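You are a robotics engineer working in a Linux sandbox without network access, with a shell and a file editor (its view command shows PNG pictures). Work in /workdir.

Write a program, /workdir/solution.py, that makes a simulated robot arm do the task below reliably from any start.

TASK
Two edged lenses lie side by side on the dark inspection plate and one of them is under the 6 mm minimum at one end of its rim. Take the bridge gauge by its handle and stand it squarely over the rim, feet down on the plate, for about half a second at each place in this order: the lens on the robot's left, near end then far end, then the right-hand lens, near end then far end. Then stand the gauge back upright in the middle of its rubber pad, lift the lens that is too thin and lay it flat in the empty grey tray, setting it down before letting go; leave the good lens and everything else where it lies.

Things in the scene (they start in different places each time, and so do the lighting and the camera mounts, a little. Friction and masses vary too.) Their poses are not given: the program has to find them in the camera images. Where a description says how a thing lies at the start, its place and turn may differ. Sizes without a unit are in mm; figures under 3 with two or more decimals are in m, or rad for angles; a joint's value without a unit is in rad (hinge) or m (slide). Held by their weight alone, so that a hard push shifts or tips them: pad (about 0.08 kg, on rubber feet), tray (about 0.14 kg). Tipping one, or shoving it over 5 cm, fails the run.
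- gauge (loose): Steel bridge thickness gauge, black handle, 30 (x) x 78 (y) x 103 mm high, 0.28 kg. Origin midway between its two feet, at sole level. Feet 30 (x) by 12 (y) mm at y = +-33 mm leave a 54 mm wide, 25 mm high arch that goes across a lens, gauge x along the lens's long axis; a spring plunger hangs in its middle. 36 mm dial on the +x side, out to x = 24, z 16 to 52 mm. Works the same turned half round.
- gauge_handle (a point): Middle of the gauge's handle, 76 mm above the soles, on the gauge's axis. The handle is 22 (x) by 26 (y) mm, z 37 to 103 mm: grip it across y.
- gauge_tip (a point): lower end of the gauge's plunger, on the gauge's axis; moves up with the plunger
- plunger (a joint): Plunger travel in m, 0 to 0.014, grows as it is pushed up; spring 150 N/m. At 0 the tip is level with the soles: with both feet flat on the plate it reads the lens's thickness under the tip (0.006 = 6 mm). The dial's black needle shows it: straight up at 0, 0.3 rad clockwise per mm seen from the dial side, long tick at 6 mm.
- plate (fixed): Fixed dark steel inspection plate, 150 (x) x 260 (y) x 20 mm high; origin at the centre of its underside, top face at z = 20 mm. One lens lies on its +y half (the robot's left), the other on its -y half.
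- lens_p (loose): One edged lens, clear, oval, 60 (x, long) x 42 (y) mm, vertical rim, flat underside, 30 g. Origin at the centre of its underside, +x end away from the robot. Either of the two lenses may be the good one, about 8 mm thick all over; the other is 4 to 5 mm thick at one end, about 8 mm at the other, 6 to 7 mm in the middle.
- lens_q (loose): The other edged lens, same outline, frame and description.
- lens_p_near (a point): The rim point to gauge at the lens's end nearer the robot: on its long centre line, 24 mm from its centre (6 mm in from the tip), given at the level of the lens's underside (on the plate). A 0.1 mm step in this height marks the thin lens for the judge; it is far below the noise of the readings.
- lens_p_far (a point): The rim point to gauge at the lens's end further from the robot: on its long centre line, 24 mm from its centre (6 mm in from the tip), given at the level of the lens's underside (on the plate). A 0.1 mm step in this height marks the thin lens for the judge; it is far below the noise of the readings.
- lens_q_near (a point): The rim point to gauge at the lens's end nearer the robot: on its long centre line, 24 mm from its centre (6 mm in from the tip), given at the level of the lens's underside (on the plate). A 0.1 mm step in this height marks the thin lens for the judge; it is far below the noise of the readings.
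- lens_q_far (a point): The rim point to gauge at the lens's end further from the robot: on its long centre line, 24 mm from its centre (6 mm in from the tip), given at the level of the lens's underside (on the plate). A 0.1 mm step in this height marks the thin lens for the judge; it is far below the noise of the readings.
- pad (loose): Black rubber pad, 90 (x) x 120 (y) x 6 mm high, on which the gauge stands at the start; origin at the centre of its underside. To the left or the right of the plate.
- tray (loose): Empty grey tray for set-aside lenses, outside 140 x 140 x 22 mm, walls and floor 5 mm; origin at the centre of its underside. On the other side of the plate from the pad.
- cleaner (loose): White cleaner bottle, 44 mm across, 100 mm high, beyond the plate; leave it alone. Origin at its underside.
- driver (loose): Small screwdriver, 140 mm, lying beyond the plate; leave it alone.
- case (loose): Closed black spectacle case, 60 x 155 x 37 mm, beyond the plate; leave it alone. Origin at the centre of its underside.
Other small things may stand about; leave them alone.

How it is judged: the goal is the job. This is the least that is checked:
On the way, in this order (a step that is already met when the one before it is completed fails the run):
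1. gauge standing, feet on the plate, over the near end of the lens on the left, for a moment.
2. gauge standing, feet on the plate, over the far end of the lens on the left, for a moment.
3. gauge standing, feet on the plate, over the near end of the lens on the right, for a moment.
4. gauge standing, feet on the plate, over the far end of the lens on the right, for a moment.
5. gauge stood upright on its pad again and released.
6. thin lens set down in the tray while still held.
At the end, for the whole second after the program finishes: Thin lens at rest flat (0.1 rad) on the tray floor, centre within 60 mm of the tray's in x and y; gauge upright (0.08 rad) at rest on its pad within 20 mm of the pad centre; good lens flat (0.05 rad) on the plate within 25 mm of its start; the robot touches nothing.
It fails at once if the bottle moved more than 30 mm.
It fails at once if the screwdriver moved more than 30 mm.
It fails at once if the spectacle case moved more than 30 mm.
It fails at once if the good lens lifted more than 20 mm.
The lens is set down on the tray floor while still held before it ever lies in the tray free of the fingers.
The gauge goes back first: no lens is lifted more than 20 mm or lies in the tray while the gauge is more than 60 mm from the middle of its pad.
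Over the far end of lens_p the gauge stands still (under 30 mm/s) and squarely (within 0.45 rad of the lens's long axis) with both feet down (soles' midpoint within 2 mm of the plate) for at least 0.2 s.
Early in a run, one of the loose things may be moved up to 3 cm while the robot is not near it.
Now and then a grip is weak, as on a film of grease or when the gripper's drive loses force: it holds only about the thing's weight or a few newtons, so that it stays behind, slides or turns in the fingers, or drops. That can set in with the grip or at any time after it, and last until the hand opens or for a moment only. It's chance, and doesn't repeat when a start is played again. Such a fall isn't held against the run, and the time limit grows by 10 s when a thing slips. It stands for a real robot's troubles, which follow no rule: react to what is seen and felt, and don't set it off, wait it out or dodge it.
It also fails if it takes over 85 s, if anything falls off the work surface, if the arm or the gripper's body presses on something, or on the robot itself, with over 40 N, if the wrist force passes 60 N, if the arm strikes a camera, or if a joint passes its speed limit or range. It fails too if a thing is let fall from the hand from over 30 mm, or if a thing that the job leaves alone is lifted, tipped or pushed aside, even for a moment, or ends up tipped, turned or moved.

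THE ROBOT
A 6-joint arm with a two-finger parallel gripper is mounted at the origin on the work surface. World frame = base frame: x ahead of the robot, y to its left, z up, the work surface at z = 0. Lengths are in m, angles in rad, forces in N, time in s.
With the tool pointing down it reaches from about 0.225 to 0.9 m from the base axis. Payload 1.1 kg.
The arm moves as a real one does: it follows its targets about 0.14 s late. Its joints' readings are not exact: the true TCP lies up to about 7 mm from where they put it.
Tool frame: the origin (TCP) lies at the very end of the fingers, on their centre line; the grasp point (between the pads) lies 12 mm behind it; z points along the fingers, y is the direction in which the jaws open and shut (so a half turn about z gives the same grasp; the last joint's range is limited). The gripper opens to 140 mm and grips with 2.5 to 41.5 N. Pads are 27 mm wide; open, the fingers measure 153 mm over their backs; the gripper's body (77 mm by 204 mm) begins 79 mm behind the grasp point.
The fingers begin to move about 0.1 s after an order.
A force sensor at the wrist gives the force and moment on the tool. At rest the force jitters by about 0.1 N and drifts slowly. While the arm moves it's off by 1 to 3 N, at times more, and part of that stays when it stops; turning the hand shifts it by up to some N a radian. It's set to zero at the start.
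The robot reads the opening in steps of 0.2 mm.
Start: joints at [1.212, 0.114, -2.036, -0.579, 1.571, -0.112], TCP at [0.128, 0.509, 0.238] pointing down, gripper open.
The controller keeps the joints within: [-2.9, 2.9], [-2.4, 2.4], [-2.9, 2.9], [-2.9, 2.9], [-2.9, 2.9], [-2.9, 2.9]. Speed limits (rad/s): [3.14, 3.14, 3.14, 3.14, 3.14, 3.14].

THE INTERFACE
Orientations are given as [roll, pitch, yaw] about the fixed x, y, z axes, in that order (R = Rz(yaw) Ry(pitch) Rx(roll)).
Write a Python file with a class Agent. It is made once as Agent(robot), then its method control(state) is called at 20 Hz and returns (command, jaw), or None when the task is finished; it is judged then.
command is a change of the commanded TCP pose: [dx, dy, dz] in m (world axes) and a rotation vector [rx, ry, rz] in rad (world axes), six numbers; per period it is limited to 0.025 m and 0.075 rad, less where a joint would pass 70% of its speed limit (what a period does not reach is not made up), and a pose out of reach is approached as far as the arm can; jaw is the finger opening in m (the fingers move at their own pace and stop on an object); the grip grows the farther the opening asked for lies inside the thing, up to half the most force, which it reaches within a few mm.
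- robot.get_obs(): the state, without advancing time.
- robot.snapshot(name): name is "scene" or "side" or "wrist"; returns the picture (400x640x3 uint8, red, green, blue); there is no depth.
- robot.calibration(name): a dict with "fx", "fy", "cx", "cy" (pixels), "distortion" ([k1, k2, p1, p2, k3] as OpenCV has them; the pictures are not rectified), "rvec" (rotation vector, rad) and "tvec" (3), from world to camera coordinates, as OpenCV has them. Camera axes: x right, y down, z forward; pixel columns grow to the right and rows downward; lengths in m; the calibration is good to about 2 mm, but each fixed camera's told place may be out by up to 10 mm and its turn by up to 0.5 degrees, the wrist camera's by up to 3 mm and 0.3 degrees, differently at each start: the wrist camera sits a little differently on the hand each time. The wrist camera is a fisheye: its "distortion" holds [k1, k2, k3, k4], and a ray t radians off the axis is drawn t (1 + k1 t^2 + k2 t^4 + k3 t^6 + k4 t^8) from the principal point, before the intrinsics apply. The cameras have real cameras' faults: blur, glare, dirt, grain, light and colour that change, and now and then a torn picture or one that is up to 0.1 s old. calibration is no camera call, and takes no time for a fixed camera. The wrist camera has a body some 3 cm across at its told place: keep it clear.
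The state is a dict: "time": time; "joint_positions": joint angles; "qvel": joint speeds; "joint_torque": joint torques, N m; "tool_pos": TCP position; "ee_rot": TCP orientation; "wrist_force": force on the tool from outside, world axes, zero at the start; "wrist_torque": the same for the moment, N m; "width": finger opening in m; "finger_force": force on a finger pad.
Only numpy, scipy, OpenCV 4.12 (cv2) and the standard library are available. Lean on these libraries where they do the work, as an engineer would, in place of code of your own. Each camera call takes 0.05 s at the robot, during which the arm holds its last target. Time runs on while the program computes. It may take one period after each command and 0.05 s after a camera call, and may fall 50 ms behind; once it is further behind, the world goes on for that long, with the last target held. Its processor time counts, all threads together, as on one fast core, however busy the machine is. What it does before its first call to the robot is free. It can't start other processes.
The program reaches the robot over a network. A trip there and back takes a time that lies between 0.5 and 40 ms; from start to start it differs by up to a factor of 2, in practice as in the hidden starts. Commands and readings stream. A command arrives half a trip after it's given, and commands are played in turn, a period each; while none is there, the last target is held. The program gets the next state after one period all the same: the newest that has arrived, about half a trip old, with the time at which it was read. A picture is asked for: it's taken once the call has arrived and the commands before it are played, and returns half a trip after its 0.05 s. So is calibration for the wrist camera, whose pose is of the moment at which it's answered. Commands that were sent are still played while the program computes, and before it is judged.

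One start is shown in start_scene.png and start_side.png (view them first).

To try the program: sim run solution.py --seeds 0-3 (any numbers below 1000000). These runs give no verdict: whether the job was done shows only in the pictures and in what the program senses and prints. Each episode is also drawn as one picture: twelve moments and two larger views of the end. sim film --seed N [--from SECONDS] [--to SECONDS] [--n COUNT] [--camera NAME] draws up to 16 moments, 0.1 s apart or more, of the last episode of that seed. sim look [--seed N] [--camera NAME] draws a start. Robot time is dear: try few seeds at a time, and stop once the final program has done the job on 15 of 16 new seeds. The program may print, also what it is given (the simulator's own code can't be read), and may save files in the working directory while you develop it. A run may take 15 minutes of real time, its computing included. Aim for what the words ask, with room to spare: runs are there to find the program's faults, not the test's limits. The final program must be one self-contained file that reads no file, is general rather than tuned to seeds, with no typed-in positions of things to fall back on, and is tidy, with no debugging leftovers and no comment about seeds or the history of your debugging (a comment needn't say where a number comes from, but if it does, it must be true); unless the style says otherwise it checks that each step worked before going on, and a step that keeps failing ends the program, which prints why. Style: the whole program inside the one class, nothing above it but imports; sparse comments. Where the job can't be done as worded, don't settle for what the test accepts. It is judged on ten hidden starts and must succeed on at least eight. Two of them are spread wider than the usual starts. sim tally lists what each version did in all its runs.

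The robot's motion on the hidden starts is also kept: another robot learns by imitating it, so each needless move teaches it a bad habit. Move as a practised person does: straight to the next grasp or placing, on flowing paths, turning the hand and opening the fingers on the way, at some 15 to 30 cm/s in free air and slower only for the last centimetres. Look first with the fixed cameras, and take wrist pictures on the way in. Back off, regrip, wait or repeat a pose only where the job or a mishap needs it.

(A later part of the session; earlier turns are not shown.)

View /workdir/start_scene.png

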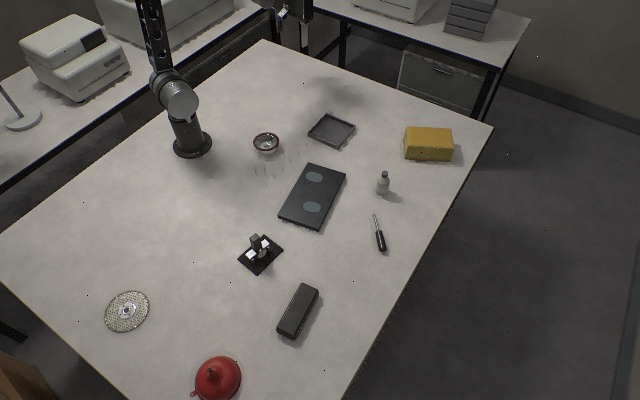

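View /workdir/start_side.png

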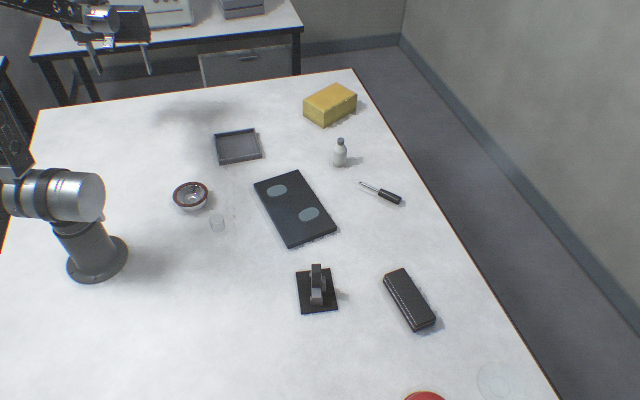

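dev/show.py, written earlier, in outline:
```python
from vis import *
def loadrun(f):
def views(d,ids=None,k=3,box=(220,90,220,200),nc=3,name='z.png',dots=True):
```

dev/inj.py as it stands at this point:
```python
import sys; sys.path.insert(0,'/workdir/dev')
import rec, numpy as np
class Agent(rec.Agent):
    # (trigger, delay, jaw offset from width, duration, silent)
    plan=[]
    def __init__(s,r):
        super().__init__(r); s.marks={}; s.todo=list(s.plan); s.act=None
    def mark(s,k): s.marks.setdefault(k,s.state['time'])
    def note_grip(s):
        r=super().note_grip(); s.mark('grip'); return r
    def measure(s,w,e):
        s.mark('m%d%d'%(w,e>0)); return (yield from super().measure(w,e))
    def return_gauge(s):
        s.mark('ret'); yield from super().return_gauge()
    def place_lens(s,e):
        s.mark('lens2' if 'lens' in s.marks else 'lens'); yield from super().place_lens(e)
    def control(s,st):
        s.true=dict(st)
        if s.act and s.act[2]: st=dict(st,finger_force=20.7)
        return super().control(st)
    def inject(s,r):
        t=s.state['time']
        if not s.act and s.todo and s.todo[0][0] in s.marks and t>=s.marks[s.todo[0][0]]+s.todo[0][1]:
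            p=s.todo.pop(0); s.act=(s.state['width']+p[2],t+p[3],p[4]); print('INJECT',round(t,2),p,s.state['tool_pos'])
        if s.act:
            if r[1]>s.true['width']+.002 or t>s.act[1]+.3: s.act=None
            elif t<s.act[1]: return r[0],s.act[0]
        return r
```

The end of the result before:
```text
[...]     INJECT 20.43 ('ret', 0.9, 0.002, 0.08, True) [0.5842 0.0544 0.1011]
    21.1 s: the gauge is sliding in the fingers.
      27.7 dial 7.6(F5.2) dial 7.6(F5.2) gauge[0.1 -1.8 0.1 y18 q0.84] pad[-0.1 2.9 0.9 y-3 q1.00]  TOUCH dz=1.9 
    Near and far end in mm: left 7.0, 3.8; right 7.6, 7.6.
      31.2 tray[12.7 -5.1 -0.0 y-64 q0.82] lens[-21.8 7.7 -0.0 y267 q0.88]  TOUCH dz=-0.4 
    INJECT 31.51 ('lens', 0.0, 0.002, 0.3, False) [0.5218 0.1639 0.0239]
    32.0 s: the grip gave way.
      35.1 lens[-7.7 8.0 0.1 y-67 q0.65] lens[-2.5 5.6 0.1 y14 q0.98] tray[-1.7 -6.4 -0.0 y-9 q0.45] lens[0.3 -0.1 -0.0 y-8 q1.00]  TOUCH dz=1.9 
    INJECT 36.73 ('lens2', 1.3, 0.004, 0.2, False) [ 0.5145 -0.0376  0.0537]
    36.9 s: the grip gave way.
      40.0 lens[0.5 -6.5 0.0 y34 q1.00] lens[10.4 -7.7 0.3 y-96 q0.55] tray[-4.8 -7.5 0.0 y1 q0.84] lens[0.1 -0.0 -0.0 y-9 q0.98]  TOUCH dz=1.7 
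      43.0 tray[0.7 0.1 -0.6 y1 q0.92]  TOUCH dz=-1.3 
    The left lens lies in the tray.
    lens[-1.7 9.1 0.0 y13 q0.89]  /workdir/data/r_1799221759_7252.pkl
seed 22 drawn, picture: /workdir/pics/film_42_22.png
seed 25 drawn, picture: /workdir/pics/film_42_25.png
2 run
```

```bash
cd /workdir/dev; python3 -c "
from show import *
plot(loadrun('7252'),0,46)"; cd ..
mk(){ printf "import sys; sys.path.insert(0,'/workdir/dev')\nimport inj\nclass Agent(inj.Agent):\n    plan=$2\n" > dev/$1.py; }
mk fb "[('grip',1.45,0.003,0.15,True),('m01',0.6,0.003,0.1,False),('m10',0.7,0.003,0.15,False),('lens',0.62,0.004,0.2,False)]"
mk fc "[('grip',0.9,0.03,0.5,False),('lens',1.05,0.004,0.2,False),('lens2',1.7,0.004,0.2,False)]"
sim run dev/fb.py --seeds 25,23;  sim run dev/fc.py --seeds 24,26
```

View /workdir/pics/p.png

View /workdir/pics/film_42_25.png

```text
seed 25: ran (45.44 s, 0.89 s of it while the program computed)
  peaks (forces smoothed over 0.04 s; joint_speed as a share of its limit): {'wrist_N': 16.99, 'joint_speed': 0.35}
  printed:
    INJECT 5.67 ('grip', 1.45, 0.003, 0.15, True) [0.514  0.1795 0.1043]
    5.9 s: the hand bumped into something.
      8.1 gauge[-7.9 0.0 1.2 y94 q0.91] pad[-4.3 -5.6 1.1 y44 q1.00]  TOUCH dz=0.7 
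      11.7 gauge[-0.5 0.5 1.0 y0 q0.87] plate[-0.4 -2.8 -0.9 y34 q1.00] lens[7.7 -0.9 0.0 y32 q0.87]  TOUCH dz=2.2 
    INJECT 12.85 ('m01', 0.6, 0.003, 0.1, False) [0.5294 0.1511 0.0917]
    13.0 s: the grip gave way.
      17.3 dial 7.0(F5.7) dial 7.0(F5.6) lens[-6.0 -2.6 0.0 y-46 q0.99] lens[-0.1 0.0 0.0 y-16 q0.88] gauge[1.4 0.6 -1.1 y-7 q0.92] plate[-0.1 -0.1 0.2 y-1 q1.00] lens[-6.2 -0.6 0.0 y27 q0.88]  TOUCH dz=0.0 
    INJECT 18.6 ('m10', 0.7, 0.003, 0.15, False) [0.5621 0.1228 0.1042]
    18.8 s: the grip gave way.
      21.3 dial 3.7(F6.4) dial 3.7(F6.5)  TOUCH dz=-0.9 
      25.6 gauge[1.9 0.6 1.1 y-3 q0.81] plate[2.3 -0.3 1.6 y3 q0.93] lens[-0.8 1.5 -0.0 y8 q0.90]  TOUCH dz=-2.2 
      27.6 dial 7.5(F6.7) dial 7.4(F6.2) lens[-1.3 0.0 0.0 y-40 q0.96]  TOUCH dz=0.3 
      31.7 dial 7.4(F5.0) dial 7.4(F5.2) pad[-0.2 2.8 0.9 y-3 q0.98]  TOUCH dz=1.3 
    Near and far end in mm: left 7.0, 3.7; right 7.4, 7.4.
      35.1 tray[12.7 -5.5 -0.0 y-64 q0.82] lens[-3.3 1.7 -0.0 y10 q0.87]  TOUCH dz=-0.1 
    INJECT 36.02 ('lens', 0.62, 0.004, 0.2, False) [0.5415 0.124  0.0525]
    36.2 s: the grip gave way.
      39.4 lens[-5.6 -0.1 0.4 y15 q0.48] lens[0.6 -2.1 0.2 y33 q0.98] tray[0.4 -8.1 -0.0 y7 q0.69] lens[0.2 -0.0 -0.0 y-1 q1.00]  TOUCH dz=1.9 
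      43.0 tray[2.0 -6.4 -0.8 y3 q0.91]  TOUCH dz=-1.4 
    The left lens lies in the tray.
    lens[-1.2 9.1 0.0 y24 q0.89]  /workdir/data/r_1799221828_11733.pkl
seed 23: ran (49.17 s, 0.87 s of it while the program computed)
  peaks (forces smoothed over 0.04 s; joint_speed as a share of its limit): {'wrist_N': 14.72, 'joint_speed': 0.38}
  printed:
    INJECT 5.11 ('grip', 1.45, 0.003, 0.15, True) [0.4852 0.2587 0.1045]
    6.3 s: the gauge has moved in the fingers.
      8.9 gauge[6.3 -8.4 2.0 y43 q0.90] pad[8.1 -6.1 2.6 y11 q1.00]  TOUCH dz=-8.5 
      13.4 gauge[2.4 2.1 -4.2 y7 q0.84] plate[10.2 -1.6 0.9 y31 q1.00] lens[0.2 3.0 0.0 y81 q0.81]  TOUCH dz=0.8 
    INJECT 14.49 ('m01', 0.6, 0.003, 0.1, False) [0.5974 0.1163 0.089 ]
    14.6 s: the grip gave way.
      18.6 dial 7.1(F8.1) dial 7.3(F7.9) lens[-6.0 -3.3 0.0 y-32 q0.97] lens[-0.4 0.0 0.0 y-19 q0.78] gauge[0.4 0.3 0.4 y3 q0.89] plate[-0.5 -0.2 -0.5 y-1 q1.00] lens[-6.2 -1.0 0.0 y-25 q0.87]  TOUCH dz=3.6 
    INJECT 19.92 ('m10', 0.7, 0.003, 0.15, False) [0.6264 0.08   0.1065]
    20.1 s: the grip gave way.
      22.9 dial 3.8(F5.2) dial 3.8(F4.6)  TOUCH dz=-3.3 
      27.0 gauge[1.6 0.2 0.9 y-12 q0.92] plate[3.7 0.0 0.4 y4 q0.80] lens[4.9 -16.1 0.0 y306 q0.90]  TOUCH dz=0.1 
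      29.1 dial 7.4(F3.8) dial 7.7(F4.0) lens[0.1 -0.2 0.0 y-22 q0.94]  TOUCH dz=-0.0 
      34.0 dial 7.6(F4.5) dial 7.6(F4.8) pad[0.4 0.2 0.7 y-2 q0.98]  TOUCH dz=0.3 
    Near and far end in mm: left 7.2, 3.8; right 7.5, 7.6.
      38.3 tray[18.5 -16.6 -0.0 y-16 q0.89] lens[-4.3 -0.5 -0.0 y-21 q0.86]  TOUCH dz=-3.3 
    INJECT 39.22 ('lens', 0.62, 0.004, 0.2, False) [0.6053 0.0826 0.0503]
    39.4 s: the grip gave way.
      42.6 lens[-7.9 -1.1 -0.3 y-6 q0.57] lens[-1.2 -3.5 0.2 y28 q1.00] tray[0.3 -0.2 -0.0 y-11 q0.93] lens[0.2 -0.3 -0.0 y-12 q1.00]  TOUCH dz=0.9 
      46.7 tray[-1.7 -3.4 -4.7 y19 q0.88]  TOUCH dz=-1.2 
    The left lens lies in the tray.
    lens[-0.6 6.7 0.0 y14 q0.89]  /workdir/data/r_1799221837_11734.pkl
seed 23 drawn, picture: /workdir/pics/film_44_23.png
seed 25 drawn, picture: /workdir/pics/film_44_25.png
2 run
seed 24: ran (45.46 s, 1.33 s of it while the program computed)
  peaks (forces smoothed over 0.04 s; joint_speed as a share of its limit): {'wrist_N': 20.86, 'joint_speed': 0.49}
  printed:
    INJECT 4.79 ('grip', 0.9, 0.03, 0.5, False) [0.3643 0.3759 0.1008]
    4.9 s: the grip gave way.
      11.0 gauge[-5.6 -8.5 -3.1 y-135 q0.91] pad[-0.2 7.3 -2.3 y13 q0.99] gauge[-11.9 1.3 -2.1 y364 q0.83] plate[2.4 8.4 -0.7 y-11 q1.00] lens[-2.2 0.0 0.0 y66 q0.84]  TOUCH dz=1.9 
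      12.9 dial 7.2(F5.9) dial 7.2(F5.5) lens[-1.3 -5.1 0.0 y35 q0.94] lens[-0.5 -0.1 0.0 y6 q0.84]  TOUCH dz=-0.4 
    13.3 s: the gauge has moved in the fingers.
      17.5 gauge[2.1 0.1 -0.0 y8 q0.77] plate[-0.3 0.0 -0.2 y1 q1.00] lens[-2.3 0.0 0.0 y-6 q0.85]  TOUCH dz=1.7 
      20.6 dial 3.7(F5.8) dial 3.8(F6.1) plate[3.9 0.2 1.1 y0 q0.77] lens[-2.7 1.9 0.0 y24 q0.92]  TOUCH dz=0.6 
      22.6 dial 7.5(F6.2) dial 7.3(F5.7) lens[-0.2 -0.1 0.0 y2 q0.92]  TOUCH dz=0.3 
      26.9 dial 7.6(F5.1) dial 7.6(F5.5) pad[0.6 1.0 0.8 y-12 q1.00]  TOUCH dz=2.1 
    Near and far end in mm: left 7.2, 3.7; right 7.4, 7.6.
      30.5 tray[-10.9 -20.3 -0.0 y-53 q0.89] lens[-4.3 1.5 0.0 y19 q0.87]  TOUCH dz=2.4 
    INJECT 31.82 ('lens', 1.05, 0.004, 0.2, False) [ 0.4151 -0.0312  0.0504]
    32.0 s: the grip gave way.
      34.7 lens[-9.4 -16.8 0.7 y16 q1.00] lens[-1.0 -7.9 -0.2 y-95 q0.35] tray[1.4 -1.6 0.0 y-0 q0.98] lens[0.2 -0.1 -0.0 y0 q1.00]  TOUCH dz=5.1 
    INJECT 36.73 ('lens2', 1.7, 0.004, 0.2, False) [ 0.3904 -0.2329  0.0455]
    37.0 s: the grip gave way.
      40.3 tray[0.5 -2.7 0.5 y2 q0.92] lens[0.1 4.0 0.5 y23 q1.00] lens[6.3 3.9 -0.2 y53 q0.66] tray[-0.2 0.2 0.0 y-4 q0.94] lens[0.2 -0.0 -0.0 y-3 q1.00]  TOUCH dz=5.4 
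      43.0 tray[0.8 -0.8 0.6 y5 q0.92]  TOUCH dz=-1.3 
    The left lens lies in the tray.
    lens[-0.2 -2.9 0.0 y20 q0.89]  /workdir/data/r_1799221893_16462.pkl
seed 26: ran (42.29 s, 1.48 s of it while the program computed)
  peaks (forces smoothed over 0.04 s; joint_speed as a share of its limit): {'wrist_N': 21.06, 'joint_speed': 0.27}
  printed:
    INJECT 6.81 ('grip', 0.9, 0.03, 0.5, False) [ 0.4347 -0.3765  0.1038]
    7.0 s: the grip gave way.
      12.4 gauge[-9.0 -6.3 0.9 y27 q0.91] pad[-5.0 -9.1 1.9 y9 q0.91] gauge[1.5 5.6 1.1 y11 q0.77] plate[-5.0 -4.0 -0.6 y-32 q1.00] lens[-0.0 -1.6 0.0 y-27 q0.96]  TOUCH dz=0.6 
      14.3 dial 7.4(F9.4) dial 7.3(F9.2) lens[0.9 -2.3 -0.0 y104 q0.76] lens[0.2 0.2 0.0 y18 q0.98]  TOUCH dz=0.3 
      17.7 dial 7.5(F9.6) dial 7.4(F9.4) plate[1.5 -0.6 -0.0 y-1 q1.00] lens[2.0 1.1 0.0 y-25 q0.86]  TOUCH dz=-0.0 
      19.6 dial 7.1(F9.2) dial 7.1(F9.3) lens[1.2 -0.1 0.0 y16 q0.90]  TOUCH dz=0.3 
      23.5 dial 3.7(F9.3) dial 3.7(F9.5) pad[0.2 -4.3 1.0 y-20 q0.97]  TOUCH dz=-0.2 
    Near and far end in mm: left 7.3, 7.4; right 7.1, 3.7.
      26.9 tray[22.7 12.6 0.0 y-18 q1.00] lens[-0.5 0.6 0.0 y17 q0.87]  TOUCH dz=1.6 
    INJECT 28.25 ('lens', 1.05, 0.004, 0.2, False) [ 0.5083 -0.0252  0.0526]
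    28.4 s: the grip gave way.
      31.5 lens[-2.8 6.2 0.4 y-70 q0.54] lens[3.0 5.7 0.3 y-6 q0.92] tray[0.1 -2.0 0.0 y9 q0.74] lens[0.2 0.3 -0.0 y0 q0.97]  TOUCH dz=2.4 
    INJECT 33.52 ('lens2', 1.7, 0.004, 0.2, False) [0.5626 0.2288 0.0463]
    33.7 s: the grip gave way.
      37.2 tray[-6.0 -2.9 0.4 y-5 q0.91] lens[3.1 -0.2 0.3 y7 q1.00] lens[8.7 1.5 -0.8 y115 q0.74] tray[-0.1 0.2 0.0 y2 q0.91] lens[0.3 -0.2 -0.0 y-2 q1.00]  TOUCH dz=3.0 
      39.9 tray[0.3 -0.3 0.6 y-1 q0.94]  TOUCH dz=-1.6 
    The right lens lies in the tray.
    lens[-1.2 -6.6 0.0 y11 q0.87]  /workdir/data/r_1799221885_16463.pkl
seed 24 drawn, picture: /workdir/pics/film_46_24.png
seed 26 drawn, picture: /workdir/pics/film_46_26.png
2 run
```

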